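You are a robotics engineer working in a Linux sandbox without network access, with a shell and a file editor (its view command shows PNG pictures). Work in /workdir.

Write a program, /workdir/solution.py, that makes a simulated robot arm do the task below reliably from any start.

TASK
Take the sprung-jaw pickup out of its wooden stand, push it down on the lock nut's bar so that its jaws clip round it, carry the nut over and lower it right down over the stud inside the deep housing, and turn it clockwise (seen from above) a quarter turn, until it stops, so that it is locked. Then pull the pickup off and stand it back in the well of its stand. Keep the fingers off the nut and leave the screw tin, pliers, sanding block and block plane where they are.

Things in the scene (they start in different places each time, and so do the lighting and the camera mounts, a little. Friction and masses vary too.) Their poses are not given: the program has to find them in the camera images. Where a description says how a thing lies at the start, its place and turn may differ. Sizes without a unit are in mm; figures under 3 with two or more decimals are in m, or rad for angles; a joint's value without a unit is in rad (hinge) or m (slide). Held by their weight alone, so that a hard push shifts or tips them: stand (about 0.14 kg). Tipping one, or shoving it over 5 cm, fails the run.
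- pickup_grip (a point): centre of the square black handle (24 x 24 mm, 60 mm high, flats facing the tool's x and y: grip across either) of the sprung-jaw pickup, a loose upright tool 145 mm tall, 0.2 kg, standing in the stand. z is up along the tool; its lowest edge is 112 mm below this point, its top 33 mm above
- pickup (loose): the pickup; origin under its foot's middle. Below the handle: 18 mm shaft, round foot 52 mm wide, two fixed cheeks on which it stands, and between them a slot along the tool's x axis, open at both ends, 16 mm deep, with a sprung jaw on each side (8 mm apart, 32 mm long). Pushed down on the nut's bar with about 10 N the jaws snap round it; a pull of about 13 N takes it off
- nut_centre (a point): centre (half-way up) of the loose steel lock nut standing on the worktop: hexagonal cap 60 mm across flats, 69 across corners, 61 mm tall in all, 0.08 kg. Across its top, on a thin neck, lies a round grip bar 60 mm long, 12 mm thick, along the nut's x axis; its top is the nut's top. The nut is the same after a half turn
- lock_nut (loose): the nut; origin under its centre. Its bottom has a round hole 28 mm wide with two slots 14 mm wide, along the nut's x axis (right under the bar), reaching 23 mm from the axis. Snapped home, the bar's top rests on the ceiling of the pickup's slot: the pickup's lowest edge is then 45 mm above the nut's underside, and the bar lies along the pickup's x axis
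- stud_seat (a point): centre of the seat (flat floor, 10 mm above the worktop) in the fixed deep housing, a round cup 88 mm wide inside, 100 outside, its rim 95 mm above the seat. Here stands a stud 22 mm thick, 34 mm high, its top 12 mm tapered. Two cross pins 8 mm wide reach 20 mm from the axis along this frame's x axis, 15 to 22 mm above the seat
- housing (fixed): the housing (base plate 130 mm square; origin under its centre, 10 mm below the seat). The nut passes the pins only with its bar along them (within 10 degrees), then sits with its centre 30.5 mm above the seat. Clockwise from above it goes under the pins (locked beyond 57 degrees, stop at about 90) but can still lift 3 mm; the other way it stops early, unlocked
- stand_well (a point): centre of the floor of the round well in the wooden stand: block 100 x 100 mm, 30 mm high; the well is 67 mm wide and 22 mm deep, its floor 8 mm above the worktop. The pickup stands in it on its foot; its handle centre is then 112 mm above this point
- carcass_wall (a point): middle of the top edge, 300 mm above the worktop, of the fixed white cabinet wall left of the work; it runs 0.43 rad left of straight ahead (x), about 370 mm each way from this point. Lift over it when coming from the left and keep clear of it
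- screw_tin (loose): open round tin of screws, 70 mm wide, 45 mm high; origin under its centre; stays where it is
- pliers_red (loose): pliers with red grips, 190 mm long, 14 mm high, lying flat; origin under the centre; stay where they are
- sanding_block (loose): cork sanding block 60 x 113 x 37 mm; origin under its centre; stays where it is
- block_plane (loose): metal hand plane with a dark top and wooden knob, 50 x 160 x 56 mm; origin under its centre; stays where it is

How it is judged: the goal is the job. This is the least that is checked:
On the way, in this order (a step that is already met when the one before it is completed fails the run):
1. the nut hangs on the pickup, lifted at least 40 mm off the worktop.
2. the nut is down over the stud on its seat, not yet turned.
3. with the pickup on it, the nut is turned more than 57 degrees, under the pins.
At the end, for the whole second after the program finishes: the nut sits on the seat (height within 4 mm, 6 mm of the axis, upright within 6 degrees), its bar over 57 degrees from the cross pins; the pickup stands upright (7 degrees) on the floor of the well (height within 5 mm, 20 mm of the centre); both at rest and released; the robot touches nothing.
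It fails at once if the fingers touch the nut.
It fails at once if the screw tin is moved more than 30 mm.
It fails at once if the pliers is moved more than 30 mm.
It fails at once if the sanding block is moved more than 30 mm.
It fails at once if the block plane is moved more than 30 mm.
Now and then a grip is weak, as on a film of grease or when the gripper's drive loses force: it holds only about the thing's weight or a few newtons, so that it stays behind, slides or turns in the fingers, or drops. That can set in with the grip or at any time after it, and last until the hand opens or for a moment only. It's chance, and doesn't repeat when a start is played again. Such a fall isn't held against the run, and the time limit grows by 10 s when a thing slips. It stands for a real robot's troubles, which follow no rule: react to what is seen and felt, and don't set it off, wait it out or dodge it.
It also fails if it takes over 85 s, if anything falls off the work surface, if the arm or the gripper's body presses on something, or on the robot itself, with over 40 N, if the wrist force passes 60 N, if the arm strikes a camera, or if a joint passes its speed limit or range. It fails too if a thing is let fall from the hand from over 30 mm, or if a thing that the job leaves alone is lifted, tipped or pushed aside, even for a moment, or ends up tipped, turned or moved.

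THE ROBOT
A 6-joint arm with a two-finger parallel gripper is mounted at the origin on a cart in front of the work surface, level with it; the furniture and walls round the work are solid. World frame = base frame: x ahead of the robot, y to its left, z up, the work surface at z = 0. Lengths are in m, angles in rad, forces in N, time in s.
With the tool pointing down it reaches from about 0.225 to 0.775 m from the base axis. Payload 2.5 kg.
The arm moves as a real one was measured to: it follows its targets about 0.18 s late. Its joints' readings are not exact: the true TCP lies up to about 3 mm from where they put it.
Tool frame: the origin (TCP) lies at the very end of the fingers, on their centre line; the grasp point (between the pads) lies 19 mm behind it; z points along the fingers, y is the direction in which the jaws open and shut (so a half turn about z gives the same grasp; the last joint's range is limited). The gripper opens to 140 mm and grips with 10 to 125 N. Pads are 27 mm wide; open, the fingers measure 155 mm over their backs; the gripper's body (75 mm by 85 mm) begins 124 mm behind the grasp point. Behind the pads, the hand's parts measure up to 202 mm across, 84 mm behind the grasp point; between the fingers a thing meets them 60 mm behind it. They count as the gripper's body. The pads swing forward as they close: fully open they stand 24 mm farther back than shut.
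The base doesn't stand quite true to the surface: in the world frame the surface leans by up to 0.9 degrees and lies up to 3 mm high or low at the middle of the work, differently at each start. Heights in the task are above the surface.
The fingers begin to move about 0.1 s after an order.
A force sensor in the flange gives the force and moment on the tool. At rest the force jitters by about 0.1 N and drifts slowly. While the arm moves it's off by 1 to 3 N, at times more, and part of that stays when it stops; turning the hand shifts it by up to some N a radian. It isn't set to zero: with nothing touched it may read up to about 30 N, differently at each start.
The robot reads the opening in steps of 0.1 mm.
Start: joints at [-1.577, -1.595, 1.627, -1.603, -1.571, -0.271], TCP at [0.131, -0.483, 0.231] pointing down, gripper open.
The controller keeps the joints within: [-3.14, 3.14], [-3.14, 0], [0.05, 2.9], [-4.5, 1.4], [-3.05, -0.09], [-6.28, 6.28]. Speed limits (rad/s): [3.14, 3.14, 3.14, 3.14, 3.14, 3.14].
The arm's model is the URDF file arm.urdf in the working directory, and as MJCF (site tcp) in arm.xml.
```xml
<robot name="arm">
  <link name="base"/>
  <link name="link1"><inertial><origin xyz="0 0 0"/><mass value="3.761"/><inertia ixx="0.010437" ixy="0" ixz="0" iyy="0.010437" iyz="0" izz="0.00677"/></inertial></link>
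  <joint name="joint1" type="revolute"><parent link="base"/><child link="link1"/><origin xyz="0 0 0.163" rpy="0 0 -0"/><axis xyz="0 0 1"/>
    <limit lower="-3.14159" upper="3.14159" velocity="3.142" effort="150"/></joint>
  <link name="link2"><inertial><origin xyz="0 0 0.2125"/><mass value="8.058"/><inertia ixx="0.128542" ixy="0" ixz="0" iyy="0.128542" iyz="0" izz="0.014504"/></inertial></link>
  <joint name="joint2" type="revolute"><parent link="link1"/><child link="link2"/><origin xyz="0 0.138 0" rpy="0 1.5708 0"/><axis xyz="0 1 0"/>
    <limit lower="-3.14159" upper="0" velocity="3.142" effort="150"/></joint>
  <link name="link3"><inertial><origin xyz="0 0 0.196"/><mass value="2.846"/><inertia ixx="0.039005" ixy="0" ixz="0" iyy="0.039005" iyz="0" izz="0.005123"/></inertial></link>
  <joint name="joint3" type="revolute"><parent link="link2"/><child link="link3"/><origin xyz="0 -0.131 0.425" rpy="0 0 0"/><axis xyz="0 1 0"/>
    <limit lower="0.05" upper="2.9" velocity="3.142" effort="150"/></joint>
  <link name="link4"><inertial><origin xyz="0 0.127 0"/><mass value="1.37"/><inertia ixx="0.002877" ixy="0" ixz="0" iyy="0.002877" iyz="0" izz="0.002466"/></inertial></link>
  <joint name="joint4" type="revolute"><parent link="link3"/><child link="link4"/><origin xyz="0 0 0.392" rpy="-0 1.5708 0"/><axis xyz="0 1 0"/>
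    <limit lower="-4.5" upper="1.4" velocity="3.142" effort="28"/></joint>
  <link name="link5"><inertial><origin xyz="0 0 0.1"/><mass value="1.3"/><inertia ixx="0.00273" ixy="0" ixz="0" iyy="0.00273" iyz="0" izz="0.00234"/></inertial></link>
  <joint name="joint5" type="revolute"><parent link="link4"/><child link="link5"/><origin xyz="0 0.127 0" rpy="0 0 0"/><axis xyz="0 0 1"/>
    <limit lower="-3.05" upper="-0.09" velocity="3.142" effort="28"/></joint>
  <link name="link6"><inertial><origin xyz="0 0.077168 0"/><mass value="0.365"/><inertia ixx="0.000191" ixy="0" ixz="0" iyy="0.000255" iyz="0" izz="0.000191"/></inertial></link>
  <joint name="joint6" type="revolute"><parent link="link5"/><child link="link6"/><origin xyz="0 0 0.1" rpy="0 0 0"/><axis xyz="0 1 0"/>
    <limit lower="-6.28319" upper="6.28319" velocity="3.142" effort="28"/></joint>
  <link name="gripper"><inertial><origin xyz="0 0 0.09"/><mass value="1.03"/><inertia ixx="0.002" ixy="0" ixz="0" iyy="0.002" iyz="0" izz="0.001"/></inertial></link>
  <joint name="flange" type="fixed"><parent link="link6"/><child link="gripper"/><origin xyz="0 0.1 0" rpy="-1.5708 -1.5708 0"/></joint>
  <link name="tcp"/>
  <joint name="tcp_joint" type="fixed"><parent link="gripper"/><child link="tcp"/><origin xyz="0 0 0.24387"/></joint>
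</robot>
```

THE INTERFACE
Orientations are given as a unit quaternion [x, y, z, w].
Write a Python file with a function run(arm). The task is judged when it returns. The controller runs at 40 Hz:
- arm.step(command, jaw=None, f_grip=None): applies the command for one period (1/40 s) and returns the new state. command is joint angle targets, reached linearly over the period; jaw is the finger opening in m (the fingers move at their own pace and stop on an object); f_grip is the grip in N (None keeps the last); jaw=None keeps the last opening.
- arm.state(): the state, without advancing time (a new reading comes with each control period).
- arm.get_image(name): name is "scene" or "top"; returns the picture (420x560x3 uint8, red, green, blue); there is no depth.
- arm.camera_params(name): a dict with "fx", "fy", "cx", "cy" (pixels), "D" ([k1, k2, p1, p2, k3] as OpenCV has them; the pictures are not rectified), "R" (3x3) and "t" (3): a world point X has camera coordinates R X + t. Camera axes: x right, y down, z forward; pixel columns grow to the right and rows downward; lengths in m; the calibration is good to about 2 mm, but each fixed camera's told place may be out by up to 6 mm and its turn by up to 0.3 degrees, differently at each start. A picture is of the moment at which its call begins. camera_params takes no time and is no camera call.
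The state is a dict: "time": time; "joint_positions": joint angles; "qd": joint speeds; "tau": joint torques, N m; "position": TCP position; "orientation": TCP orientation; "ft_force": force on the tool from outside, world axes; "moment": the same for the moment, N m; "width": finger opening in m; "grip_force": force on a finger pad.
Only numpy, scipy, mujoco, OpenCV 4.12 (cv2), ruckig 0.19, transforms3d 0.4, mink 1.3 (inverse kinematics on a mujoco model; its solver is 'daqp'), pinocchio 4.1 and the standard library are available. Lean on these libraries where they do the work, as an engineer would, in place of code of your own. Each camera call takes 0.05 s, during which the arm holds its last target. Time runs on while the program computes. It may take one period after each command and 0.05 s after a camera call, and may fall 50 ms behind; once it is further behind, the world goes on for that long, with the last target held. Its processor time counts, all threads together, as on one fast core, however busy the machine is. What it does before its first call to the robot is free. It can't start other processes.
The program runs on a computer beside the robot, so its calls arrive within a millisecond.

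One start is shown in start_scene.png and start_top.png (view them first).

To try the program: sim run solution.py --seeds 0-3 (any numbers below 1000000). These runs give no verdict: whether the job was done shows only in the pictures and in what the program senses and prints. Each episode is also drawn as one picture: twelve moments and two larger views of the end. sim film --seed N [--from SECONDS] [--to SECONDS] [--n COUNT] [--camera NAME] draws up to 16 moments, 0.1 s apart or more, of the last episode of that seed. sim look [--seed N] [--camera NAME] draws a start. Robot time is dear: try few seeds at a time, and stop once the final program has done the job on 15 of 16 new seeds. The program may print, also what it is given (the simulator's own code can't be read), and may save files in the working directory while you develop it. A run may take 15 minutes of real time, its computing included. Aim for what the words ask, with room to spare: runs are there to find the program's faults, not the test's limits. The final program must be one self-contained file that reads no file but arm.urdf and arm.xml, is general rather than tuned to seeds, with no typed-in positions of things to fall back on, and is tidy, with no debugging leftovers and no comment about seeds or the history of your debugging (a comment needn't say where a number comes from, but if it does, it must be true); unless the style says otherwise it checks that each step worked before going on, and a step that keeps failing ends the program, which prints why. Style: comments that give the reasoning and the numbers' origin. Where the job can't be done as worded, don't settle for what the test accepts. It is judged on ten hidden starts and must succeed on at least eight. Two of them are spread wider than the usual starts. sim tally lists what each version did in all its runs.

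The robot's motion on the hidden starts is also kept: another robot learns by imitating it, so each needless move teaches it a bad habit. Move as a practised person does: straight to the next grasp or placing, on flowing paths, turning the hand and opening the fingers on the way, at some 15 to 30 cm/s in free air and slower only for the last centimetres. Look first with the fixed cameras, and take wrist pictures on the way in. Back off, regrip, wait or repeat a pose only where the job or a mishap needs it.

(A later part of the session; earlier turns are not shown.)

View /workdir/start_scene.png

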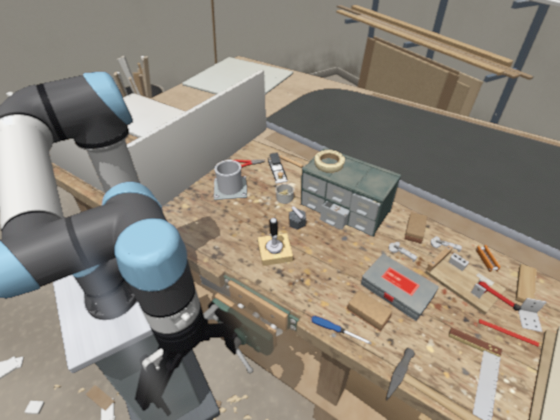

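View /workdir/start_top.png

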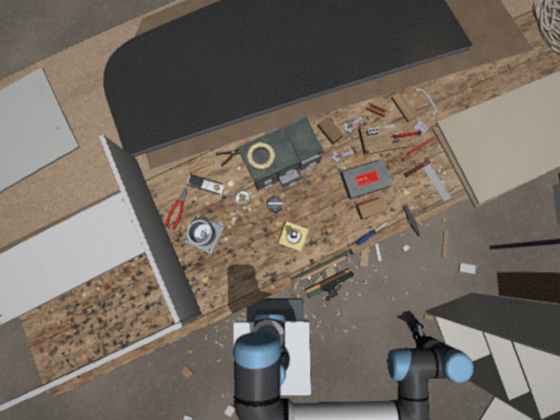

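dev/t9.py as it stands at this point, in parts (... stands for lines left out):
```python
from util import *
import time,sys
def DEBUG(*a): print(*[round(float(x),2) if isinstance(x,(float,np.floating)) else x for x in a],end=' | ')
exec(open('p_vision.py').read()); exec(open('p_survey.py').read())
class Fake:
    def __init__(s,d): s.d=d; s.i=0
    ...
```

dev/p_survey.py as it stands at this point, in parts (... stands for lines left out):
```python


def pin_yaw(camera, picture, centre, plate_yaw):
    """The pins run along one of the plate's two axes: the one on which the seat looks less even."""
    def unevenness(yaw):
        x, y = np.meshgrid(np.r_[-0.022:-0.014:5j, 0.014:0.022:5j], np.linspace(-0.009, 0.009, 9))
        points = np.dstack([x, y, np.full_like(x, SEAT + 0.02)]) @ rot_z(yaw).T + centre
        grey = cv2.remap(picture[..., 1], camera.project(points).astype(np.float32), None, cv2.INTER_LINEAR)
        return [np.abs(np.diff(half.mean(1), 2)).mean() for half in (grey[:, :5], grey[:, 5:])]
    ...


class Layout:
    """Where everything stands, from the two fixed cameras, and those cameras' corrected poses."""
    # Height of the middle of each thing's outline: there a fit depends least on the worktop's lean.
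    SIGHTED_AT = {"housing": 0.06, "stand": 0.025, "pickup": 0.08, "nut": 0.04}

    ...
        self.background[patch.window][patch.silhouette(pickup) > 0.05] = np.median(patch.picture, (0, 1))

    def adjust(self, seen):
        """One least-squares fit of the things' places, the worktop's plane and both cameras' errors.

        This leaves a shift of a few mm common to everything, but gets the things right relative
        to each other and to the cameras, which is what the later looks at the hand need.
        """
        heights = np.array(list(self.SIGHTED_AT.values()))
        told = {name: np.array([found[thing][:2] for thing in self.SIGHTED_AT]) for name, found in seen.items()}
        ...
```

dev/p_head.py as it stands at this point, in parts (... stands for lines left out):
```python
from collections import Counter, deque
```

```bash
cd /workdir/dev; cat > p_head.py <<'E'
"""Lock a bayonet nut onto its stud in a deep housing, using a sprung-jaw pickup.

1. Both fixed cameras are searched for the housing, the stand and the nut. Shape models are fitted to
   the pictures, and one least-squares fit reconciles the two cameras.
2. The cameras and the arm disagree by several mm, so the held pickup is looked at on the way to each
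   placing, and a small Kalman filter (Foot) merges these looks with the heights found by touch.
3. The last centimetres of each placing are felt, yielding sideways.
4. Every step checks its result. Job records what has been achieved, so after a slip or a miss the
   work resumes from there; a step that keeps failing ends the program with the reason.

Lengths are in m, forces in N, and angles in rad unless a comment says degrees.
"""
from collections import Counter, deque
from contextlib import suppress

E
python3 - <<'E'
from ed import *
s=open('p_vision.py').read()
s=sub(s,'''    """The fingers have shut on nothing."""
''','''    """The fingers have shut on nothing."""


class Weakened(Mishap):
    """The force on the pads fell away during a move, which was therefore stopped."""
''')
s=sub(s,'''NUT_PARTS = (prism(HEXAGON, 0, 0.042, 1),
             prism(ring(0.0062, 8, np.pi / 8), -0.03, 0.03, 1, np.eye(3)[[2, 0, 1]], 0.055 * UP))
NUT = Shape(*NUT_PARTS)
''','''NUT = Shape(prism(HEXAGON, 0, 0.042, 1),
            prism(ring(0.0062, 8, np.pi / 8), -0.03, 0.03, 1, np.eye(3)[[2, 0, 1]], 0.055 * UP))
''')
s=sub(s,'''# Sizes that the task does not give (cap height, plate, foot, cheeks, collar, bevel, top button)
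# were fitted to camera pictures.''','''# Sizes that the task does not give (cap height, plate, foot, cheeks, collar, bevel, top button) were
# estimated from camera pictures; so were the departures of a mm or so from those it does give.''')
s=sub(s,"PICKUP_IN_WELL = Shape(","PICKUP_SUNK = Shape(").replace("*HANDLE_PARTS)\nPICKUP_BELOW","*HANDLE_PARTS)  # jaws hidden\nPICKUP_BELOW")
s=sub(s,"HANDLE = Shape(prism(BEVELLED, 0.082, 0.11, 0))","HANDLE = Shape(prism(BEVELLED, 0.082, 0.11, 0))  # its lower half")
s=sub(s,"0.084, 0.16, 0))","0.084, 0.16, 0))  # only to mask what they hide")
s=between(s,"def locate(","# ---------------------------------------------------------------- searching",'''def locate(camera, picture, model, start, steps, reach, hidden_by=()):
    """Fit `model`, whose first parameters are x and y, up to `reach` pixels from `start`.

    Returns the parameters, the score of the outline match (0.3 to 0.75 for a true one) and the patch.
    """
    p = np.array(start, float)
    shift, score = Patch(camera, picture, model(p), reach + 3, hidden_by).match(model(p), reach)
    shape, rotation, position = model(p)[0]
    p[:2] += camera.level_shift(position + rotation @ shape.corners.mean(0), shift)[:2]
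    patch = Patch(camera, picture, model(p), 4, hidden_by)
    return patch.fit(model, p, steps), score, patch


def match_pickup(camera, picture, background, foot, yaw, with_nut, reach=4, slide=0.07):
    """Where the upright pickup shows, within about `reach` pixels of `foot` or up to `slide` below it.

    Outlines alone are fooled by the clutter behind, so colour counts too: black where the handle
    should be, and grey that is not in `background` where the metal should be.
    Returns the shift in pixels and a score (mostly 1 to 1.8 for a true match).
    """
    handle, metal = [HANDLE.at(foot, yaw)], [PICKUP_BELOW_HAND.at(foot, yaw)]
    bodies = ([NUT.at(foot - SNAPPED * UP, yaw)] if with_nut else []) + metal + handle
    patch = Patch(camera, picture, bodies + [(s, r, t - slide * UP) for s, r, t in bodies], reach + 3)
    red, green = redness(patch.picture), patch.picture[..., 1]
    black = np.clip(1.5 - (green - np.percentile(green, 1)) / 30, 0, 1)
    grey = np.clip(1.5 - 8 * red, 0, 1)
    new_grey = grey * np.clip((redness(patch.cut(background)) - red) / 0.1, 0, 1) - (1 - grey)
    features = np.dstack([new_grey, black, edge_directions(patch.picture, 10.0)])

    on_handle, on_all = patch.silhouette(handle), patch.silhouette(bodies)
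    on_metal, on_grey = patch.silhouette(metal + handle) - on_handle, on_all - on_handle
    outline = edge_directions(on_all, 0.15) * (1 - cv2.dilate(on_handle, np.ones((5, 5))))[..., None]
    template = np.dstack([on_grey / on_grey.sum(), on_handle / on_handle.sum() / 2 - on_metal / on_metal.sum(),
                          outline / np.linalg.norm(outline, axis=2).sum()])
    x, y, w, h = cv2.boundingRect((on_all > 0.02).astype(np.uint8))
    score = cv2.matchTemplate(features.astype(np.float32), template[y:y + h, x:x + w].astype(np.float32),
                              cv2.TM_CCORR)
    row, column = np.unravel_index(score.argmax(), score.shape)
    return np.array([column - x, row - y]), score.max()


''')
s=sub(s,'''    """Grid search over x, y and yaw, away from the (position, radius) discs `taken`."""''','''    """Grid search over x, y and yaw, away from the (position, radius) discs `taken`.

    The callers set `least` to about two thirds of what true finds score.
    """''')
s=sub(s,'''def find_nut(cameras, pictures, taken):''','''def find_nut(cameras, pictures, taken):''')
s=sub(s,"np.pi, blob, 1.6, taken)","np.pi, blob, 1.8, taken)")
open('p_vision.py','w').write(s)
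E
cat > p_survey.py <<'E'


# ---------------------------------------------------------------- the first look
Sighting = namedtuple("Sighting", "xy yaw trust")  # one thing as fitted in one camera


def sight_things(camera, picture, housing, stand, nut, reach):
    """Fit the models in one picture, starting from the searched (x, y, yaw) of each.

    Returns a Sighting per thing, and the misfit for each of HANDLE_YAWS.
    """
    def upright(shape):
        return lambda p: [shape.at([*p[:2], 0], p[2])]

    def stand_with_pickup(p, yaw=0.0):
        return [STAND.at([*p[:2], 0], p[2]), PICKUP_SUNK.at([*(p[:2] + p[3:]), WELL_FLOOR], yaw)]

    def sight(model, start, steps, others):
        distance = np.linalg.norm(start[:2] - camera.centre[:2])
        in_front = [b for b in others if np.linalg.norm(b[2][:2] - camera.centre[:2]) < distance]
        p, score, patch = locate(camera, picture, model, start, steps, reach, in_front)
        shown = np.average(patch.visible, weights=patch.silhouette(model(p)))
        DEBUG('scores', score, shown)
        return p, max(shown * min(score / 0.35, 1), 0.1) ** 2, patch

    cup, cup_trust, _ = sight(upright(HOUSING), housing, [0.001, 0.001, 0.02], [])
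    block, block_trust, patch = sight(stand_with_pickup, np.r_[stand, 0, 0], [0.001, 0.001, 0.02, 0.001, 0.001],
                                      upright(HOUSING)(cup))
    cap, cap_trust, _ = sight(upright(NUT), nut, [0.001, 0.001, 0.04], upright(HOUSING)(cup) + stand_with_pickup(block))
    seen = {"housing": Sighting(cup[:2], cup[2], cup_trust), "stand": Sighting(block[:2], block[2], block_trust),
            "pickup": Sighting(block[:2] + block[3:], 0.0, block_trust), "nut": Sighting(cap[:2], cap[2], cap_trust)}
    return seen, np.array([patch.misfit(stand_with_pickup(block, yaw)) for yaw in HANDLE_YAWS])


def pin_yaw(camera, picture, centre, plate_yaw):
    """The pins run along one of the plate's two axes: the one on which the seat looks less even.

    They are faint, so a tie goes to the axis nearer to straight ahead; if that is wrong, touch tells.
    """
    def unevenness(yaw):
        x, y = np.meshgrid(np.r_[-0.022:-0.014:5j, 0.014:0.022:5j], np.linspace(-0.009, 0.009, 9))
        points = np.dstack([x, y, np.full_like(x, SEAT + 0.02)]) @ rot_z(yaw).T + centre
        grey = cv2.remap(picture[..., 1], camera.project(points).astype(np.float32), None, cv2.INTER_LINEAR)
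        return sum(np.abs(np.diff(half.mean(1), 2)).mean() for half in np.hsplit(grey, 2))

    yaw = nearest(plate_yaw, 0, QUARTER)
    DEBUG('pins', unevenness(yaw + QUARTER) / unevenness(yaw))
    return yaw + QUARTER if unevenness(yaw + QUARTER) > 1.3 * unevenness(yaw) else yaw


class Layout:
    """Where everything stands, from the two fixed cameras, and those cameras' corrected poses."""
    # Height of the middle of each thing's outline: there a fit depends least on the worktop's lean.
    SIGHTED_AT = {"housing": 0.06, "stand": 0.025, "pickup": 0.08, "nut": 0.04}

    def __init__(self, arm):
        self.cameras = {name: Camera(arm.camera_params(name)) for name in ("top", "scene")}
        # The top camera is five times as noisy as the other, so three of its pictures are averaged.
        pictures = {"top": np.mean([arm.get_image("top") for _ in range(3)], 0, dtype=np.float32),
                    "scene": arm.get_image("scene").astype(np.float32)}
        housing = find_housing(self.cameras, pictures)
        stand = find_stand(self.cameras, pictures, [(housing, 0.1)])
        nut = find_nut(self.cameras, pictures, [(housing, 0.08), (stand, 0.06)])

        # The search placed things by the top picture; in the other they may lie several pixels away.
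        top, top_misfit = sight_things(self.cameras["top"], pictures["top"], housing, stand, nut, 1)
        scene, scene_misfit = sight_things(self.cameras["scene"], pictures["scene"], housing, stand, nut, 6)
        self.place = self.adjust(top, scene)
        self.yaw = {}
        for thing in top:
            difference = scene[thing].yaw - top[thing].yaw
            self.yaw[thing] = top[thing].yaw + (scene[thing].trust * difference / 2 if abs(difference) < 0.1 else 0)
        self.yaw["housing"] = pin_yaw(self.cameras["top"], pictures["top"], self.place["housing"], self.yaw["housing"])
        # The handle is only 7 pixels wide, so its turn is rough (10 to 20 degrees); the closing pads square it up.
        misfit = top_misfit + scene_misfit
        self.yaw["pickup"] = HANDLE_YAWS[np.argmin(2 * misfit + np.roll(misfit, 1) + np.roll(misfit, -1))]

        # The scene as it looks without the pickup, to tell its grey from grey that was always there.
        pickup = [PICKUP.at(self.place["pickup"] + WELL_FLOOR * UP, self.yaw["pickup"])]
        patch = Patch(self.cameras["scene"], pictures["scene"], pickup)
        self.background = pictures["scene"]
        self.background[patch.window][patch.silhouette(pickup) > 0.05] = np.median(patch.picture, (0, 1))

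    def adjust(self, top, scene):
        """One least-squares fit of the things' places, the worktop's plane and both cameras' errors.

        This leaves a shift of a few mm common to everything, but gets the things right relative
        to each other and to the cameras, which is what the later looks at the hand need.
        """
        heights = np.array(list(self.SIGHTED_AT.values()))
        xy = {name: np.array([seen[thing].xy for thing in self.SIGHTED_AT])
              for name, seen in (("top", top), ("scene", scene))}
        pixels = {name: self.cameras[name].project(np.c_[xy[name], heights]) for name in xy}
        trust = np.array([[scene[thing].trust] for thing in self.SIGHTED_AT])
        # Spreads of about half the task's limits: 6 mm and 0.3 degrees per camera, 3 mm and 0.9 degrees.
        spread = np.r_[np.tile([0.003] * 3 + [0.0025] * 3, 2), 0.0017, 0.007, 0.007]

        def unpack(v):
            errors = v[:15] * spread
            cameras = {name: Camera(self.cameras[name].params, e) for name, e in zip(xy, errors[:12].reshape(2, 6))}
            places = xy["top"] + 0.001 * v[15:].reshape(-1, 2)
            return cameras, np.c_[places, errors[12] + (places - places.mean(0)) @ errors[13:]], errors[13:]

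        def residuals(v):
            cameras, places, slope = unpack(v)
            points = places + np.outer(heights, np.r_[-slope, 1])
            in_top, in_scene = ((cameras[n].project(points) - pixels[n]) / 0.2 for n in xy)  # fits: 0.2 pixels
            # In the slanting view things can hide each other, so a large error there counts for less.
            in_scene = trust * 3 * np.arcsinh(in_scene / 3)
            return np.r_[v[:15], in_top.ravel(), in_scene.ravel()]

        solution = least_squares(residuals, np.zeros(15 + 2 * len(heights)), method="lm", xtol=1e-3, ftol=1e-3)
        self.cameras, places, _ = unpack(solution.x)
        DEBUG('adjust', round(2 * solution.cost, 1), np.round(np.abs(solution.fun[15:]).max(), 1))
        return dict(zip(self.SIGHTED_AT, places))
E
sed -i 's/^Sighting = namedtuple.*/&\nHANDLE_YAWS = np.radians(np.arange(-45, 45, 7.5))     # the square handle repeats every quarter turn/' p_survey.py
sed -i 's/import Counter, deque/import Counter, deque, namedtuple/' p_head.py
cat > p_hand.py <<'E'


# ---------------------------------------------------------------- moving the hand
DT = 1 / 40
FREE_SPEED = 0.28
OPEN = 0.064              # leaves 15 mm each side of the handle even across its corners
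GRIP = 50.0
FLANGE_TO_TCP = 0.24387   # arm.xml
# Measured on this arm: its 0.18 s of lateness is a dead time followed by a first-order lag. Against
# something hard the force grows by 9 to 15 N per mm, so each mm/s of speed adds about 1.3 N to the
# peak before a stop takes effect; the speeds near contact follow from that.
DEAD_STEPS = 4
LAG = 0.08


class Axes:
    """Jerk-limited motion of some coordinates along a straight line; the goal may change on the way."""

    def __init__(self, count):
        self.generator, self.input, self.output = Ruckig(count, DT), InputParameter(count), OutputParameter(count)
        self.input.synchronization = Synchronization.Phase

    def advance(self, motion, goal, limits, end_speed=0.0):
        """Move `motion` (rows: position, speed, acceleration) on by a period. True once at the goal."""
        i, o = self.input, self.output
        i.current_position, i.current_velocity, i.current_acceleration = motion.tolist()
        i.target_position, i.target_velocity = goal, [end_speed] * len(goal)
        i.max_velocity, i.max_acceleration, i.max_jerk = limits
        result = self.generator.update(i, o)
        motion[:] = o.new_position, o.new_velocity, o.new_acceleration
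        return result == Result.Finished


class Hand:
    """The gripper, pointing down, commanded by x, y, yaw and z."""

    def __init__(self, arm):
        self.arm = arm
        self.state = arm.state()
        model = mujoco.MjModel.from_xml_path("arm.xml")
        self.joints = mink.Configuration(model, np.array(self.state["joint_positions"]))
        self.task = mink.FrameTask("tcp", "site", position_cost=1.0, orientation_cost=0.3, lm_damping=1e-3)
        # Two solver steps make one period, so this allows 2.4 of the joints' 3.14 rad/s.
        self.limits = [mink.ConfigurationLimit(model),
                       mink.VelocityLimit(model, {f"joint{k}": 1.2 for k in range(1, 7)})]
        self.motion = np.zeros((3, 4))  # commanded pose, speed and acceleration
        self.motion[0] = *self.position[:2], self.measured_yaw(), self.position[2]
        self.level, self.vertical = Axes(3), Axes(1)
        self.jaw, self.holding = OPEN, False
        self.wrenches = deque(maxlen=2)
        self.heights = deque([self.z] * DEAD_STEPS)
        self.free_z = self.z  # where the hand would be by now if nothing were in its way

    @property
    def xy(self):
        return self.motion[0, :2].copy()

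    @property
    def yaw(self):
        return self.motion[0, 2]

    @property
    def z(self):
        return self.motion[0, 3]

    @property
    def position(self):
        """The measured TCP; xy, yaw and z are the commanded one."""
        return np.array(self.state["position"])

    @property
    def weak(self):
        """A sound grip reads within a few N of GRIP; those seen to slip read 8 to 22 N."""
        return self.holding and self.state["grip_force"] < 0.6 * GRIP

    def measured_yaw(self):
        x_axis = Rotation.from_quat(self.state["orientation"]).apply([1, 0, 0])
        return nearest(np.arctan2(x_axis[1], x_axis[0]), self.yaw, 2 * np.pi)

    def wrench(self, smooth=False):
        """Force and moment. The sensor is not zeroed, so only changes mean anything."""
        return np.mean(self.wrenches, 0) if smooth else self.wrenches[-1]

    def tick(self):
        """Send the commanded pose for one period."""
        rotation = mink.SO3.from_matrix(rot_z(self.yaw) @ np.diag([1.0, -1.0, -1.0]))
        self.task.set_target(mink.SE3.from_rotation_and_translation(rotation, np.r_[self.xy, self.z]))
        for _ in range(2):
            velocity = mink.solve_ik(self.joints, [self.task], DT, "daqp", 1e-9, limits=self.limits)
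            self.joints.integrate_inplace(velocity, DT)
        self.state = self.arm.step(self.joints.q, jaw=self.jaw, f_grip=GRIP)
        self.wrenches.append(np.r_[self.state["ft_force"], self.state["moment"]])
        self.heights.append(self.z)
        self.free_z += (self.heights.popleft() - self.free_z) * DT / (LAG + DT)
        if self.holding and self.state["width"] < HANDLE_WIDTH - 0.005:
            self.holding = False
            raise Dropped("the pickup slid out of the fingers")

    def drift(self, velocity):
        """One period at a given velocity; at contact speeds the arm's own lag is smoothing enough."""
        self.motion[0] += np.multiply(velocity, DT)
        self.motion[1], self.motion[2] = velocity, 0
        self.tick()

    def wait(self, seconds):
        for _ in range(round(seconds / DT)):
            self.drift(np.zeros(4))

    def travel(self, xy, yaw, z, over=None, speed=FREE_SPEED, end_speed=0.0):
        """Go to a pose in one sweep: to the height `over`, across, and down, with the corners rounded.

        `end_speed` is the vertical speed on arrival, so that the next move follows without a stop.
        """
        start, crossing = self.motion[0, :3].tolist(), over is None
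        way = np.abs(xy - self.xy) + 1e-4
        share = np.maximum(way / np.linalg.norm(way), 0.2)  # limits are per axis, `speed` is along the line
        level_limits = [*(share * speed), 1.6], [*(share * 1.0), 5.0], [*(share * 6.0), 30.0]
        vertical_limits = [min(speed, 0.22)], [1.0], [6.0]
        forces, was_weak = deque(maxlen=8), self.weak
        while True:
            # Setting off sideways is gradual: by the time the hand is up it has gone some 25 mm.
            crossing = crossing or self.z > over - 0.04
            left = np.linalg.norm(xy - self.xy) + 0.03 * abs(yaw - self.yaw)
            landing = over is None or (crossing and left < 0.015)
            there = self.level.advance(self.motion[:, :3], [*xy, yaw] if crossing else start, level_limits)
            down = self.vertical.advance(self.motion[:, 3:], [z if landing else over], vertical_limits,
                                         end_speed if landing else 0.0)
            self.tick()
            if self.weak and not was_weak:
                self.wait(0.25)  # a pickup that falls from a still hand has the best chance to land upright
                raise Weakened("the grip weakened")
            # In free air the force reading changes by a few N in these 0.2 s.
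            forces.append(self.wrench()[:3])
            change = forces[-1] - forces[0]
            if (change[2] > 12 and self.motion[1, 3] < 0) or np.linalg.norm(change[:2]) > 12:
                self.motion[0, [0, 1, 3]] = self.position + 0.002 * UP
                self.wait(0.25)
                raise Mishap("bumped into something")
            if landing and down and (there or end_speed):
                return

    def rise(self, z, speed=FREE_SPEED, end_speed=0.0):
        """Go straight up or down."""
        self.travel(self.xy, self.yaw, z, speed=speed, end_speed=end_speed)

    def close(self):
        """Shut the fingers and return the width at which they stopped."""
        self.wait(0.1)  # with the fingers' own 0.1 s, time for the arm to arrive
        self.jaw = 0.0
        self.wait(0.15)
        for _ in range(20):
            width = self.state["width"]
            self.wait(DT)
            if abs(self.state["width"] - width) < 0.0002:
                break
        return self.state["width"]

    def open(self, width=OPEN):
        """Returns once the fingers have begun to part; the arm's lateness gives them time to finish."""
        self.jaw, self.holding = width, False
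        self.wait(0.15)

    @staticmethod
    def give_way(change, reach, dead_band):
        """Level velocity that yields to a sideways push on a point `reach` below the TCP.

        The push is read from the moment, whose 0.01 N m of noise means only 0.03 N at this lever.
        The hanging nut swings aside at 0.2 N, so light pushes get a high gain, up to 3 mm/s; beyond
        that the gain is low, to keep stiff contacts steady despite the arm's lateness.
        """
        push = np.array([-change[4], change[3]]) / (FLANGE_TO_TCP + reach)
        size = np.linalg.norm(push) + 1e-9
        beyond = max(size - dead_band, 0)
        return push / size * (min(0.03 * beyond, 0.003) + min(0.001 * beyond, 0.006))

    def press(self, z_end, reach, rule):
        """Feel the way down, yielding sideways. `rule(z, force)` gives the speed and the force to stop at.

        Returns the TCP's height at that force, or None if `z_end` came first.
        """
        zero = self.wrench(smooth=True)
        while self.z > z_end:
            change = self.wrench() - zero
            speed, limit = rule(self.z, change[2])
            if change[2] > limit:
                self.motion[0, 3], self.motion[1] = self.free_z, 0  # take back the travel not yet made
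                return self.position[2]
            if abs(change[2]) < 1.5 and np.abs(change[3:5]).max() < 0.1:
                zero[2] += 0.1 * change[2]  # untouched: follow the force's drift
            self.drift([*self.give_way(change, reach, 0.12), 0, -speed * np.clip(1.3 - change[2] / limit, 0.3, 1)])
        self.motion[1] = 0
        return None
E
cat > p_job.py <<'E'


# ---------------------------------------------------------------- where the held pickup is
class Foot:
    """Kalman filter for the place of the held pickup's foot, in the cameras' frame.

    The state is the shift from the arm's frame to the cameras' (x, y, z; z includes how deep the
    handle sits in the fingers) and the tool's offset along and across the pads, which turns with the hand.
    """

    def __init__(self, hand):
        self.hand = hand
        self.x = np.zeros(5)
        self.covariance = np.diag([0.0035, 0.0035, 0, 0, 0]) ** 2  # what the two-camera fit leaves
        self.last = self.at_stand = None

    @staticmethod
    def jacobian(yaw):
        return np.c_[np.eye(3), rot_z(yaw)[:, :2]]

    def offset(self, yaw):
        """From the TCP to the foot."""
        return self.jacobian(yaw) @ self.x - HANG * UP

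    def place(self):
        return self.hand.position + self.offset(self.hand.measured_yaw())

    def height_for(self, foot_z):
        """The TCP's height that puts the foot at `foot_z`."""
        return foot_z - self.offset(0)[2]

    def doubt(self, spreads):
        self.covariance = self.covariance + np.diag(np.square(spreads))

    def slid(self, down=0.0, spread=0.008):
        """The handle has moved in the fingers by about `down`, and may have pivoted."""
        self.x = self.x - [0, 0, down, 0, 0]
        self.doubt([0, 0, spread, 0.003, 0])
        self.at_stand = None

    def observe(self, directions, place, noise):
        """The foot is at `place` as far as the rows of `directions` can tell."""
        # Allow the arm's and cameras' errors to change by 0.5 mm per 100 mm travelled.
        self.doubt(np.r_[np.full(3, 0.005 * np.linalg.norm(self.hand.position - self.last)), 0, 0])
        self.last = self.hand.position
        h = directions @ self.jacobian(self.hand.measured_yaw())
        surprise = directions @ (place - self.place())

        def weight():
            return np.linalg.inv(h @ self.covariance @ h.T + noise ** 2 * np.eye(len(h)))

        if surprise @ weight() @ surprise > 3.2 ** 2:  # too much for those errors, so a slip
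            DEBUG('    surprise')
            self.slid()
        gain = self.covariance @ h.T @ weight()
        self.x = self.x + gain @ surprise
        self.covariance = self.covariance - gain @ h @ self.covariance

    def gripped(self, place):
        """Closing, the fingers centre the tool between them but leave it as it stands along the pads."""
        keep = np.array([1, 1, 0, 0, 0])
        self.x, self.covariance = self.x * keep, self.covariance * np.outer(keep, keep)
        self.doubt([0, 0, 0.01, 0.005, 0.0007])
        self.last, self.at_stand = self.hand.position, None
        self.observe(rot_z(self.hand.yaw).T[[0, 2]], place, 0.001)

    def note_stand(self):
        self.at_stand = self.x, self.covariance, self.last

    def return_to_stand(self):
        """The arm's and cameras' errors repeat with place, so with the same grip the old estimate holds there."""
        if self.at_stand:
            self.x, self.covariance, self.last = self.at_stand
        self.doubt([0, 0, 0.001, 0.002, 0])  # the work may have shifted the tool a little between the pads


# ---------------------------------------------------------------- the job
MARGIN = 0.016       # carried things pass this far above obstacles
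DEPTH_ERROR = 0.005  # touches come within 3 mm of the expected height unless something is amiss
PERCHED = 0.056      # height of the pickup over the nut's underside when its jaws just meet the bar (felt)
TRIES = 5


def rise_above_trend(angles, moments):
    """How far the twisting moment lies above the curve through its earlier readings (angles in degrees).

    The sprung jaws make the stop soft (about 0.015 N m a degree), and turning the hand can shift the
    sensor's zero by nearly as much, but smoothly; so the stop shows only as a knee.
    """
    angles, moments = np.array(angles), np.array(moments)
    earlier = (angles < angles[-1] - 7) & (angles > angles[-1] - 60)
    span = np.ptp(angles[earlier]) if earlier.any() else 0
    if span < 8:
        return moments[-2:].mean() - moments[0]
    trend = np.polyfit(angles[earlier], moments[earlier], 2 if span > 30 else 1)
    return moments[-2:].mean() - np.polyval(trend, angles[-1])


class Job:
    """The steps, and what is known to have been achieved, so that work can resume after a mishap."""

    def __init__(self, arm):
        self.arm = arm
        layout = Layout(arm)
        self.camera, self.background = layout.cameras["scene"], layout.background
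        self.hand = Hand(arm)
        self.foot = Foot(self.hand)
        place, yaw = layout.place, layout.yaw
        self.well, self.stand_yaw = place["stand"] + WELL_FLOOR * UP, yaw["stand"]
        self.seat, self.pin_yaw = place["housing"] + SEAT * UP, yaw["housing"]
        self.nut, self.nut_yaw = place["nut"], yaw["nut"]
        self.rest = place["pickup"] + WELL_FLOOR * UP  # where the pickup stands; None while it does not
        self.grasp_yaw = yaw["pickup"]
        self.slot = None       # angle from the hand's x axis to the slot: 0 or a quarter turn, once seen
        self.entry_yaw = None  # the hand's yaw when the nut went down over the pins
        self.slipped = False   # the handle has moved far in the fingers: regrip when next it stands
        self.perched = False   # the pickup stands on the bar, perhaps not clipped
        self.clipped = self.seated = self.stop_felt = self.locked = self.done = False
        DEBUG({k: (np.round(place[k] * 1e3, 1).tolist(), round(yaw[k] * 57.3)) for k in place})

    def run(self):
        failures = Counter()
        while not self.done:
            step = self.next_step()
            try:
                DEBUG(round(self.hand.state["time"], 2), step.__name__)
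                step()
            except Mishap as mishap:
                print(f"{step.__name__}: {mishap}")
                failures[step] += 1
                if failures[step] == TRIES:
                    raise Failure(f"{step.__name__} keeps failing: {mishap}") from None
                if isinstance(mishap, Dropped):
                    self.rest = None

    def next_step(self):
        standing = self.rest is not None
        if not self.hand.holding:
            return self.grasp if standing else self.find_pickup
        if standing and (self.slipped or self.hand.weak):
            return self.regrip
        if self.locked:
            return self.pull_off if self.clipped else self.put_back
        if self.seated:
            return self.turn
        return self.insert if self.clipped else self.clip_on

    # ------------------------------------------------------------ looking
    def picture(self):
        self.hand.state = self.arm.state()
        return self.arm.get_image("scene")

    def look(self, picture):
        """Correct the held pickup's place from a scene picture. Returns how far it has slid down, if far."""
        camera, foot, yaw = self.camera, self.foot.place(), self.hand.measured_yaw()
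        slot_yaw = yaw + (self.slot or 0.0)
        shift, score = match_pickup(camera, picture, self.background, foot, slot_yaw, self.clipped)
        down = camera.project(foot - 0.001 * UP) - camera.project(foot)
        slide = 0.001 * (shift @ down) / (down @ down)
        DEBUG('  look', shift, score, 'slide', round(slide * 1e3, 1))
        if score < 0.55:
            return 0.0  # not to be made out; touch still guards the placing
        if slide > 0.012 or slide < -0.017:  # 3 pixels are within the errors, and the match tends to sit high
            self.foot.slid(slide, 0.004)
            self.slipped = True
            return slide

        def carried(p, turn=0.0):
            """With the nut on, it is the nut's place that counts; p[2] lets the pickup sit off its middle."""
            if not self.clipped:
                return [PICKUP_BELOW_HAND.at([*p, foot[2]], slot_yaw + turn)]
            return [NUT.at([*p[:2], foot[2] - SNAPPED], slot_yaw),
                    PICKUP_BELOW_HAND.at([*p[:2], foot[2]] + p[2] * rot_z(slot_yaw)[:, 0], slot_yaw)]

        start = (foot + camera.level_shift(foot, shift + [0, 0.6]))[:2]
        start = np.r_[start, 0] if self.clipped else start
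        steps = np.full(len(start), 0.001)
        # A nut still on the worktop is drawn too, or its grey would pass for the pickup's.
        behind = [] if self.clipped or self.locked else [NUT.at(self.nut, self.nut_yaw)]
        patch = Patch(camera, picture, carried(start), hidden_by=[FINGERS.at(foot, yaw)])
        p = patch.fit(lambda q: behind + carried(q), start, steps, 9)
        if self.slot is None:
            # The cheeks peep out under the foot by two pixels, which gives a preference of 0.4 or more.
            # In doubt the slot is taken to lie along the pads; if that is wrong, the push on the bar tells.
            other = patch.fit(lambda q: carried(q, QUARTER), p, steps, 5)
            between = (p + other) / 2
            DEBUG('  slot', patch.preference(carried(between), carried(between, QUARTER)))
            across = patch.preference(carried(between), carried(between, QUARTER)) < -0.15
            self.slot, p = (QUARTER, other) if across else (0.0, p)
        ray = foot - camera.centre  # one camera fixes only the line of sight
        self.foot.observe(np.c_[np.eye(2), -ray[:2] / ray[2]], np.r_[p[:2], foot[2]], 0.0013)
        DEBUG('    innovation', np.round((p[:2] - foot[:2]) * 1e3, 1), np.round(p[2:] * 1e3, 1), 'state', np.round(self.foot.x * 1e3, 1))
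        return 0.0

    def nut_hangs(self, picture):
        """Over the housing the hanging nut's outline scores about 0.6, and under 0.3 without it."""
        foot, yaw = self.foot.place(), self.hand.measured_yaw() + self.slot
        nut = [NUT.at(foot - SNAPPED * UP, yaw)]
        DEBUG('  nut', Patch(self.camera, picture, nut, 7, [PICKUP_BELOW_HAND.at(foot, yaw)]).match(nut, 3)[1])
        return Patch(self.camera, picture, nut, 7, [PICKUP_BELOW_HAND.at(foot, yaw)]).match(nut, 3)[1] > 0.33

    def refit(self, shape, place, yaw):
        """Back off and find a thing on the worktop again, as a failed placing may have shifted it."""
        self.hand.rise(self.foot.height_for(place[2] + 0.11))
        self.hand.wait(0.15)
        held = [PICKUP.at(self.foot.place(), self.hand.yaw)]
        p, score, _ = locate(self.camera, self.picture(), lambda p: [shape.at([*p[:2], place[2]], p[2])],
                             [*place[:2], yaw], [0.001, 0.001, 0.03], 6, held)
        DEBUG('  refit', np.round((p[:2] - place[:2]) * 1e3, 1), np.degrees(p[2] - yaw), score)
        return (np.r_[p[:2], place[2]], p[2]) if score > 0.3 else (place, yaw)

    def standing_near(self, place, reach):
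        """Where the released pickup stands upright, at the height of `place` and near it; else None."""
        picture, yaw = self.picture(), self.hand.yaw + (self.slot or 0.0)
        shift, score = match_pickup(self.camera, picture, self.background, place, yaw, False, reach, 0.0)
        start = place + self.camera.level_shift(place, shift)
        p, outline, patch = locate(self.camera, picture, lambda p: [PICKUP_SUNK.at([*p, place[2]], yaw)],
                                   start[:2], [0.001, 0.001], 2)
        found = np.r_[p, place[2]]
        handle, foot = (np.median(patch.picture[patch.silhouette([shape.at(found, yaw)]) > 0.8, 1])
                        for shape in (HANDLE, Shape(FOOT_PART)))
        DEBUG('  standing', np.round((found - place) * 1e3, 1), score, outline, handle, foot)
        return found if outline > 0.25 and handle < 0.7 * foot else None

    # ------------------------------------------------------------ moves shared by the steps
    def carry(self, place, yaw, over=None, **pace):
        """Take the foot to `place`, crossing with it at the height `over`."""
        tcp = place - self.foot.offset(yaw)
        self.hand.travel(tcp[:2], yaw, tcp[2], over and self.foot.height_for(over), **pace)

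    def cross(self, place, yaw, over, **pace):
        """Carry across; if the grip falters on the way, see how far the pickup slid before going on."""
        for _ in range(TRIES):
            try:
                return self.carry(place, yaw, over, **pace)
            except Weakened:
                print("the grip weakened on the way")
                self.foot.slid()
                self.look(self.picture())
        raise Mishap("the grip keeps weakening")

    def approach(self, place, yaw, speed, end_speed):
        """The quick part of a descent. If the grip falters, the slow, felt part takes over at once."""
        with suppress(Weakened):
            self.carry(place, yaw, speed=speed, end_speed=-end_speed)

    def crossing_height(self, goal):
        """Foot height that clears the nut (the tools lying about are lower), and the housing if in the way."""
        path = np.linspace(self.foot.place()[:2], goal[:2], 30)
        if np.linalg.norm(path - self.seat[:2], axis=1).min() < 0.09:  # both radii and 14 mm to spare
            return self.seat[2] - SEAT + RIM + MARGIN
        return self.nut[2] + NUT_TOP + MARGIN

    def stands_at(self, height):
        self.rest = np.r_[self.foot.place()[:2], height]

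    def lift_off(self, height):
        """Lift straight up and look. If the grip does not hold, stand the pickup down again for a new one."""
        hand = self.hand
        try:
            hand.rise(self.foot.height_for(self.rest[2] + height), 0.15, end_speed=0.06)
            if self.look(self.picture()) <= 0 and not hand.weak:
                self.rest = None
                return
        except Weakened:
            pass
        hand.press(self.foot.height_for(self.rest[2]) - 0.004, HANG, lambda z, force: (0.025, 4))
        self.slipped = True
        raise Mishap("the grip did not hold the pickup")

    def close_on_handle(self):
        hand = self.hand
        width = hand.close()
        DEBUG('  width', width * 1e3, hand.state["grip_force"])
        if width < HANDLE_WIDTH - 0.003:
            raise Dropped("the fingers shut on nothing")
        if width > HANDLE_WIDTH + 0.003:
            hand.open()
            self.grasp_yaw = hand.yaw - QUARTER / 2
            raise Mishap("caught the handle by its corners")
        hand.holding, self.slipped = True, False
        self.foot.gripped(self.rest)

    # ------------------------------------------------------------ the steps
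    def grasp(self):
        """Grip the middle of the standing pickup's handle, coming from above."""
        self.hand.travel(self.rest[:2] - self.foot.x[:2], self.grasp_yaw, self.rest[2] + HANG,
                         over=self.rest[2] + PICKUP_TOP + 0.025)
        self.close_on_handle()

    def regrip(self):
        """Take a new grip on the spot. The fingers part only a little, so the pickup cannot topple off the bar."""
        self.stands_at(self.rest[2])
        self.hand.open(0.04)
        self.hand.rise(self.rest[2] + HANG)
        self.close_on_handle()

    def find_pickup(self):
        """After losing the pickup, look for it standing on whatever is below the hand."""
        hand, below = self.hand, self.foot.place()
        hand.open(OPEN + 0.016)  # wider, as it may lean on the nut's bar
        in_housing = np.linalg.norm(below[:2] - self.seat[:2]) < 0.04
        if in_housing:
            place = self.seat + (SNAPPED if self.seated else PERCHED) * UP  # else midway between seat and pins
        elif np.linalg.norm(below[:2] - self.well[:2]) < 0.03:
            place = self.well
        else:
            place = np.r_[below[:2], self.nut[2] + SNAPPED * self.clipped]
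        hand.rise(max(hand.z, place[2] + PICKUP_TOP + 0.04))
        hand.wait(0.3)
        found = self.standing_near(place, 8 if in_housing else 20)
        if found is None:
            raise Failure("the pickup has fallen over, and it can only be gripped standing")
        # In the housing the stud centres it, and what the picture shows beyond that is height or lean.
        self.rest, self.grasp_yaw, self.perched = place if in_housing else found, hand.yaw, False

    def clip_on(self):
        """Push the pickup down on the nut's bar until the bar meets the slot's ceiling."""
        hand, foot = self.hand, self.foot
        if self.rest is not None and not self.perched:
            from_well = np.linalg.norm(self.rest - self.well) < 0.02
            self.lift_off(0.052)
            if from_well:
                # If the closing fingers pushed the stand aside, the well is still within its 7 mm of play.
                gap = self.well[:2] - foot.place()[:2]
                self.well[:2] -= gap * max(1 - 0.007 / (np.linalg.norm(gap) + 1e-9), 0)
                foot.note_stand()
        self.slot = self.slot or 0.0
        was_perched, self.perched, self.rest = self.perched, False, None
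        if not was_perched:
            yaw = nearest(self.nut_yaw - self.slot, hand.yaw, np.pi)
            self.cross(self.nut + (NUT_TOP + 0.012) * UP, yaw, self.crossing_height(self.nut))
            self.look(self.picture())
            self.approach(self.nut + (NUT_TOP + 0.003) * UP, yaw, 0.06, 0.015)
        home = foot.height_for(self.nut[2] + SNAPPED)
        peak, snapped = 0.0, False

        def rule(z, force):
            """The jaws' force rises and falls away again about 5 mm before the bar is home."""
            nonlocal peak, snapped
            peak = max(peak, force)
            snapped = snapped or (peak > 4 and force < 0.4 * peak)
            return (0.008, 10) if snapped else (0.015 if z > home + 0.003 and not was_perched else 0.008, 20)

        z = hand.press(home - DEPTH_ERROR - 0.002, HANG, rule)
        DEBUG('  snap', z and (z - home) * 1e3, snapped, peak)
        if z is None and peak > 1.5:
            self.perched = self.slipped = True
            self.stands_at(self.nut[2] + PERCHED)
            raise Mishap("the handle slid up under the push")
        # A perched pickup that will not go down had clipped on already.
        if z is None or not (snapped or was_perched or z < home + DEPTH_ERROR):
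            if z is not None:
                self.slot = QUARTER - self.slot  # stopped short: most likely the cheeks lie across the bar
            self.nut, self.nut_yaw = self.refit(NUT, self.nut, self.nut_yaw)
            raise Mishap("the jaws missed the bar")
        foot.observe(UP[None], self.nut + SNAPPED * UP, 0.0005)
        self.stands_at(self.nut[2] + SNAPPED)
        self.clipped = True

    def insert(self):
        """Carry the nut over the housing and lower it past the pins onto the seat."""
        hand, foot = self.hand, self.foot
        if self.rest is not None:
            self.lift_off(0.045)
        yaw = nearest(self.pin_yaw - self.slot, hand.yaw, np.pi)
        on_seat = self.seat + SNAPPED * UP
        above_rim = on_seat + (RIM - SEAT + MARGIN) * UP
        self.cross(above_rim - MARGIN / 2 * UP, yaw, above_rim[2])
        picture = self.picture()
        self.look(picture)
        if not self.nut_hangs(picture):
            self.clipped = False
            raise Mishap("the nut is not on the pickup")
        self.approach(on_seat + 0.039 * UP, yaw, 0.15, 0.015)  # to 5 mm above the stud
        home = foot.height_for(on_seat[2])

        def lower():
            """Slow and firm over the stud's taper and the pins' edges, gentle onto the seat."""
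            return hand.press(home - 0.008, HANG + SNAPPED, lambda z, force:
                              (0.015, 16) if z > home + 0.016 else (0.025, 10) if z > home + 0.005 else (0.008, 5))

        z = lower()
        if z is not None and 0.014 < z - home < 0.028:  # on the pins' tops, 22 mm up
            print("the pins lie the other way")
            self.pin_yaw, yaw = self.pin_yaw + QUARTER, yaw + QUARTER
            swing = foot.offset(hand.yaw) - foot.offset(yaw)
            hand.rise(z + 0.004)
            hand.travel(hand.xy + swing[:2], yaw, hand.z)
            hand.wait(0.2)
            z = lower()
        DEBUG('  seat', z and (z - home) * 1e3, 'moved', np.round((hand.xy - (on_seat - foot.offset(yaw))[:2]) * 1e3, 1))
        if z is None:
            self.slipped = True  # it went on past the seat's height without force, so the handle slid
        elif z - home > 0.014:
            foot.doubt([0.003, 0.003, 0.003, 0, 0])
            raise Mishap(f"the nut stopped {(z - home) * 1000:.0f} mm above the seat")
        else:
            foot.observe(UP[None], on_seat, 0.0005)
        self.stands_at(on_seat[2])
        self.seated, self.entry_yaw = True, yaw

    def turn(self):
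        """Turn clockwise about the nut's axis until the stop is felt."""
        hand, foot = self.hand, self.foot
        hand.rise(foot.height_for(self.rest[2] + 0.001))  # off the seat, yet 2 mm clear of the pins
        hand.wait(0.1)
        zero, speed = hand.wrench(smooth=True), 0.0
        angles, moments = [], []
        while True:
            angle = np.degrees(self.entry_yaw - hand.measured_yaw())
            angles.append(angle)
            moments.append(hand.wrench()[5])
            # Slowing down leaves a bump in the moment as well, so short of 89 degrees only a real jam counts.
            self.stop_felt = rise_above_trend(angles, moments) > (0.045 if angle > 89 else 0.3)
            if self.stop_felt or angle > 99:
                break
            to_go = max(hand.yaw - (self.entry_yaw - np.radians(82)), 0)  # brake at 3 rad/s2 to a creep there
            speed = min(speed + 4.0 * DT, 1.3, np.sqrt(0.25 ** 2 + 2 * 3.0 * to_go))
            swing = (foot.offset(hand.yaw) - foot.offset(hand.yaw - speed * DT))[:2] / DT
            hand.drift([*(swing + hand.give_way(hand.wrench() - zero, HANG + SNAPPED, 0.8)), -speed, 0])
        DEBUG('  turned', angle, self.stop_felt)
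        if angle < 80:
            hand.travel(hand.xy, self.entry_yaw, hand.z)  # turn back, to lift the nut out and start again
            self.seated = False
            raise Mishap(f"the nut jammed after {angle:.0f} degrees")
        # Unwind the jaws, or they bind and wrench at the nut when pulled off.
        hand.travel(hand.xy, self.entry_yaw - np.radians(min(angle - 3, 92)), hand.z)
        if hand.state["width"] > HANDLE_WIDTH + 0.002:
            self.slipped = True
            raise Mishap("the handle turned in the fingers")
        self.locked = True

    def pull_off(self):
        """Pull straight up. Only a locked nut resists and then lets go, so the force also proves the lock."""
        hand = self.hand
        zero, start, forces = hand.wrench(smooth=True), hand.z, []
        while hand.z < start + 0.022:  # 3 mm of play, 11 mm until the jaws are off, and the arm's lateness
            hand.drift([*hand.give_way(hand.wrench() - zero, HANG, 1.0), 0, 0.03])
            forces.append(hand.wrench()[2])
        DEBUG('  pull', np.median(forces[-3:]) - min(forces))
        if np.median(forces[-3:]) - min(forces) < 3.5:  # 5.5 N or more is usual
            if hand.weak:
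                self.slipped = True
                raise Mishap("the handle slid under the pull")
            self.lift_off(RIM - SEAT + MARGIN)  # if the handle slides all the same, this finds out
            if self.nut_hangs(self.picture()):
                self.seated = self.locked = False
                raise Mishap("the nut was not locked and came up too")
        self.clipped, self.rest = False, None
        self.foot.return_to_stand()

    def put_back(self):
        """Stand the pickup in the well, let go and check that it stands."""
        hand, foot = self.hand, self.foot
        if self.rest is not None:
            self.lift_off(RIM - SEAT - SNAPPED + 0.03)  # enough to be seen, even out of the housing
        mouth = self.well + (STAND_TOP - WELL_FLOOR) * UP
        self.cross(mouth + 0.02 * UP, hand.yaw, self.crossing_height(self.well), end_speed=-0.05)
        self.look(self.picture())
        self.approach(mouth + 0.003 * UP, hand.yaw, 0.08, 0.03)
        home = foot.height_for(self.well[2])
        z = hand.press(home - 0.008, HANG, lambda z, force: (0.03, 5) if z > home + 0.005 else (0.01, 3))
        DEBUG('  well', z and (z - home) * 1e3)
        if z is not None and z > home + DEPTH_ERROR:  # the foot's disc would rest on the edge 6 mm up
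            stand, self.stand_yaw = self.refit(STAND, self.well - WELL_FLOOR * UP, self.stand_yaw)
            self.well = stand + WELL_FLOOR * UP
            foot.slid(min(z - home, 0.012) / 2, 0.004)
            raise Mishap("the pickup stopped short of the well's floor")
        hand.open()
        hand.rise(self.well[2] + PICKUP_TOP + 0.03)
        hand.wait(0.1)
        found = self.standing_near(self.well, 3)
        if found is None or np.linalg.norm(found - self.well) > 0.014:  # the play, and as much again for errors
            raise Mishap("the pickup does not stand in the well")
        self.done = True


def run(arm):
    try:
        Job(arm).run()
    except Failure as failure:
        print(f"Stopped: {failure}")
E
python3 - <<'E'
from ed import *
s=open('/workdir/dev/rec.py').read()
s=sub(s,"    k=0\n","    try: r.get_image('top')\n    except BaseException: pass\n    k=0\n")
open('/workdir/dev/rec.py','w').write(s)
E
sed -i 's/ p_held2.py//' build.sh; sh build.sh; export OPENBLAS_NUM_THREADS=1; python3 t9.py | cut -c1-330 | head -8
python3 q.py "[dict(step='clip_on',t=1.0,n=1.5,hide=1),dict(step='clip_on',t=1.5,n=1.5),dict(code='self.grasp_yaw-=QUARTER'),dict(code='self.pin_yaw+=QUARTER; self.slot=QUARTER')]"; sh go.sh 16-19 | grep -vE "adjust"
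```

```text
seed 16: ran (29.8 s, 0.3 s of it while the program computed)
  peaks : {'wrist_N': 21.61, 'joint_speed': 0.54}
       [spec] {'code': 'self.pin_yaw+=QUARTER; self.slot=QUARTER'}
    pins 0.594
    {'housing': ([461.1, 134.9, -0.2], 28), 'stand': ([540.1, -214.3, 1.0], -9), 'pickup': ([542.6, -215.6, 1.0], -38), 'nut': ([604.4, 78.9, 0.3], 26)}
    0.5 grasp
      width 23.088 48.571
    3.65 clip_on
      look [ 0 -1] 1.381 slide -5.0
        innovation [-1.  -1.8] [] state [-1.  -1.3 -0.3  0.  -0.1]
      look [ 1 -2] 1.331 slide -9.7
        innovation [3.8 1.5] [] state [ 2.  -2.1  0.5 -1.5  0. ]
      snap 14.636 False 20.902
      refit [-0.6 -0.2] -1.053 0.537
    clip_on: the jaws missed the bar
    7.62 clip_on
      look [ 0 -2] 1.39 slide -9.7
        innovation [1.6 2.6] [] state [ 1.2 -0.7  0.9  0.3 -0.1]
      snap -0.441 True 11.412
    11.25 insert
      look [ 0 -1] 1.188 slide -4.9
        innovation [2.9 1.4] [-2.2] state [ 1.3 -0.3  1.3  1.  -0.3]
      look [0 0] 1.388 slide 0.0
        innovation [ 0.9 -4.6] [-2.6] state [ 1.3 -1.6  0.4  1.7 -0.1]
      nut 0.671
    the pins lie the other way
      seat -0.182 moved [-0.3 -0.2]
    19.6 turn
      turned 92.106 True
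    22.7 pull_off
      pull 6.774
    23.45 put_back
      look [ 0 -1] 1.556 slide -4.9
        innovation [-0.1 -0.2] [] state [-1.1 -1.3 -0.4  0.2 -0.1]
      well -0.181
      standing [-0.7 -0.5  0. ] 1.651 0.547 25.0 151.0
    log 22
seed 17: ran (25.45 s, 0.33 s of it while the program computed)
  peaks : {'wrist_N': 11.04, 'joint_speed': 0.61}
       [spec] {'code': 'self.grasp_yaw-=QUARTER'}
    pins 0.271
    {'housing': ([547.4, -203.1, -2.0], 9), 'stand': ([567.9, 246.5, 1.5], -8), 'pickup': ([566.2, 245.8, 1.4], -38), 'nut': ([615.5, 83.6, 0.3], 37)}
    0.53 grasp
      width 23.088 48.538
    4.95 clip_on
      look [ 0 -1] 1.266 slide -4.9
      slot -0.585
        innovation [-0.8  2.4] [] state [-1.3  1.1  0.3 -0.2 -0.1]
      look [-1 -1] 0.992 slide -4.9
        innovation [-0.2  4. ] [] state [-2.1  2.3  1.1 -0.5  0.4]
      snap 0.452 True 11.584
    9.03 insert
      look [ 0 -1] 1.13 slide -4.7
        innovation [2.  3.9] [-0.8] state [-1.9  4.4  0.9  0.4  0.7]
      look [ 0 -1] 1.457 slide -4.2
        innovation [ 2.1 -0.3] [-3.4] state [-0.7  4.   1.3  0.3  0.8]
      nut 0.708
      seat -0.635 moved [-0.1  0. ]
    15.1 turn
      turned 89.231 True
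    18.0 pull_off
      pull 6.59
    18.75 put_back
      look [ 0 -1] 1.214 slide -4.8
        innovation [ 0.7 -4. ] [] state [-2.6 -1.3 -0.7 -2.7  0. ]
      well -0.393
      standing [-0.5 -1.4  0. ] 1.224 0.471 32.0 144.0
    log 20
seed 18: ran (26.04 s, 0.29 s of it while the program computed)
  peaks : {'wrist_N': 10.19, 'joint_speed': 0.41}
       [spec] {'step': 'clip_on', 't': 1.5, 'n': 1.5}
    pins 0.354
    {'housing': ([456.1, 240.8, 0.9], 6), 'stand': ([632.2, -155.4, -0.8], -24), 'pickup': ([629.1, -155.2, -0.8], 8), 'nut': ([561.4, 81.7, 0.2], -22)}
    0.49 grasp
      width 23.088 48.692
    4.02 clip_on
    clip_on: the grip did not hold the pickup
    5.09 regrip
       [inject] {'step': 'clip_on', 't': 1.5, 'n': 1.5} 5.54
      width 23.088 48.927
    5.87 clip_on
      look [0 0] 1.576 slide 0.0
      slot 0.852
        innovation [ 0.4 -0.8] [] state [ 0.1 -0.7 -0.   0.  -0. ]
      look [ 0 -1] 1.498 slide -4.8
        innovation [2.  2.7] [] state [ 1.8  0.   1.  -1.   0.1]
      snap -0.393 True 10.885
    9.99 insert
      look [ 0 -1] 1.196 slide -4.8
        innovation [0.3 0.7] [0.1] state [ 1.9  0.   1.4 -1.1  0.1]
      look [ 0 -1] 1.203 slide -4.4
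        innovation [-0.2  1. ] [3.4] state [ 1.4  0.3  1.6 -0.8  0.1]
      nut 0.517
      seat -1.317 moved [-0.1  0. ]
    15.79 turn
      turned 89.234 True
    18.72 pull_off
      pull 7.067
    19.47 put_back
      look [ 0 -1] 1.577 slide -4.7
        innovation [1.7 2.2] [] state [ 1.5 -0.6  0.3 -1.7  0. ]
      well 0.589
      standing [-0.4 -0.2  0. ] 1.542 0.468 49.0 109.0
    log 21
seed 19: ran (33.93 s, 0.33 s of it while the program computed)
  peaks : {'wrist_N': 21.56, 'joint_speed': 0.5}
       [spec] {'step': 'clip_on', 't': 1.0, 'n': 1.5, 'hide': 1}
    pins 0.291
    {'housing': ([557.2, 271.9, 1.3], 4), 'stand': ([501.9, -79.9, -1.8], -25), 'pickup': ([505.3, -78.0, -1.8], -30), 'nut': ([529.9, 87.3, -0.3], 15)}
    0.53 grasp
      width 22.94 48.387
    3.88 clip_on
      look [0 0] 1.694 slide 0.0
      slot 0.167
        innovation [-1.4 -6. ] [] state [-2.2 -4.2 -0.7  0.4 -0.2]
       [inject] {'step': 'clip_on', 't': 1.0, 'n': 1.5, 'hide': 1} 4.9
      look [-1 -3] 1.331 slide -14.5
        surprise
        innovation [ 4.7 13.3] [] state [-3.3 -3.3 10.8  1.1 -0.1]
      snap 14.526 False 21.589
      refit [1.9 0.8] -4.731 0.336
    clip_on: the jaws missed the bar
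    7.6 clip_on
      look [-1  5] 1.132 slide 23.6
      snap None False 5.187
    clip_on: the handle slid up under the push
    11.93 regrip
      width 22.496 48.513
    12.72 clip_on
      snap None True 4.803
    clip_on: the handle slid up under the push
    14.97 regrip
      width 22.496 48.64
    15.93 clip_on
      snap 10.665 False 20.535
        surprise
    16.3 insert
      look [-1 -2] 0.969 slide -9.8
        innovation [1.5 5.6] [6.] state [ -1.8  -3.2 -10.5   5.6  -0.2]
      look [-1 -1] 1.081 slide -4.9
        innovation [-1.3  3.8] [-2.5] state [-2.7 -2.3 -9.7  6.3 -0.1]
      nut 0.54
    the pins lie the other way
      seat 2.611 moved [-0.1 -0.8]
    24.05 turn
      turned 89.596 True
    26.93 pull_off
      pull 6.577
    27.68 put_back
      look [-1 -2] 1.511 slide -9.6
        innovation [-1.6  6.8] [] state [ -3.3   0.2 -10.5  10.1  -0.1]
      well 0.61
      standing [-2.4 -5.7  0. ] 1.535 0.435 28.5 145.5
    log 23
4 run
Traceback (most recent call last):
  File "/workdir/dev/t9.py", line 4, in <module>
    exec(open('p_vision.py').read()); exec(open('p_survey.py').read())
                                      ~~~~^^^^^^^^^^^^^^^^^^^^^^^^^^^^
  File "<string>", line 4, in <module>
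NameError: name 'namedtuple' is not defined
```

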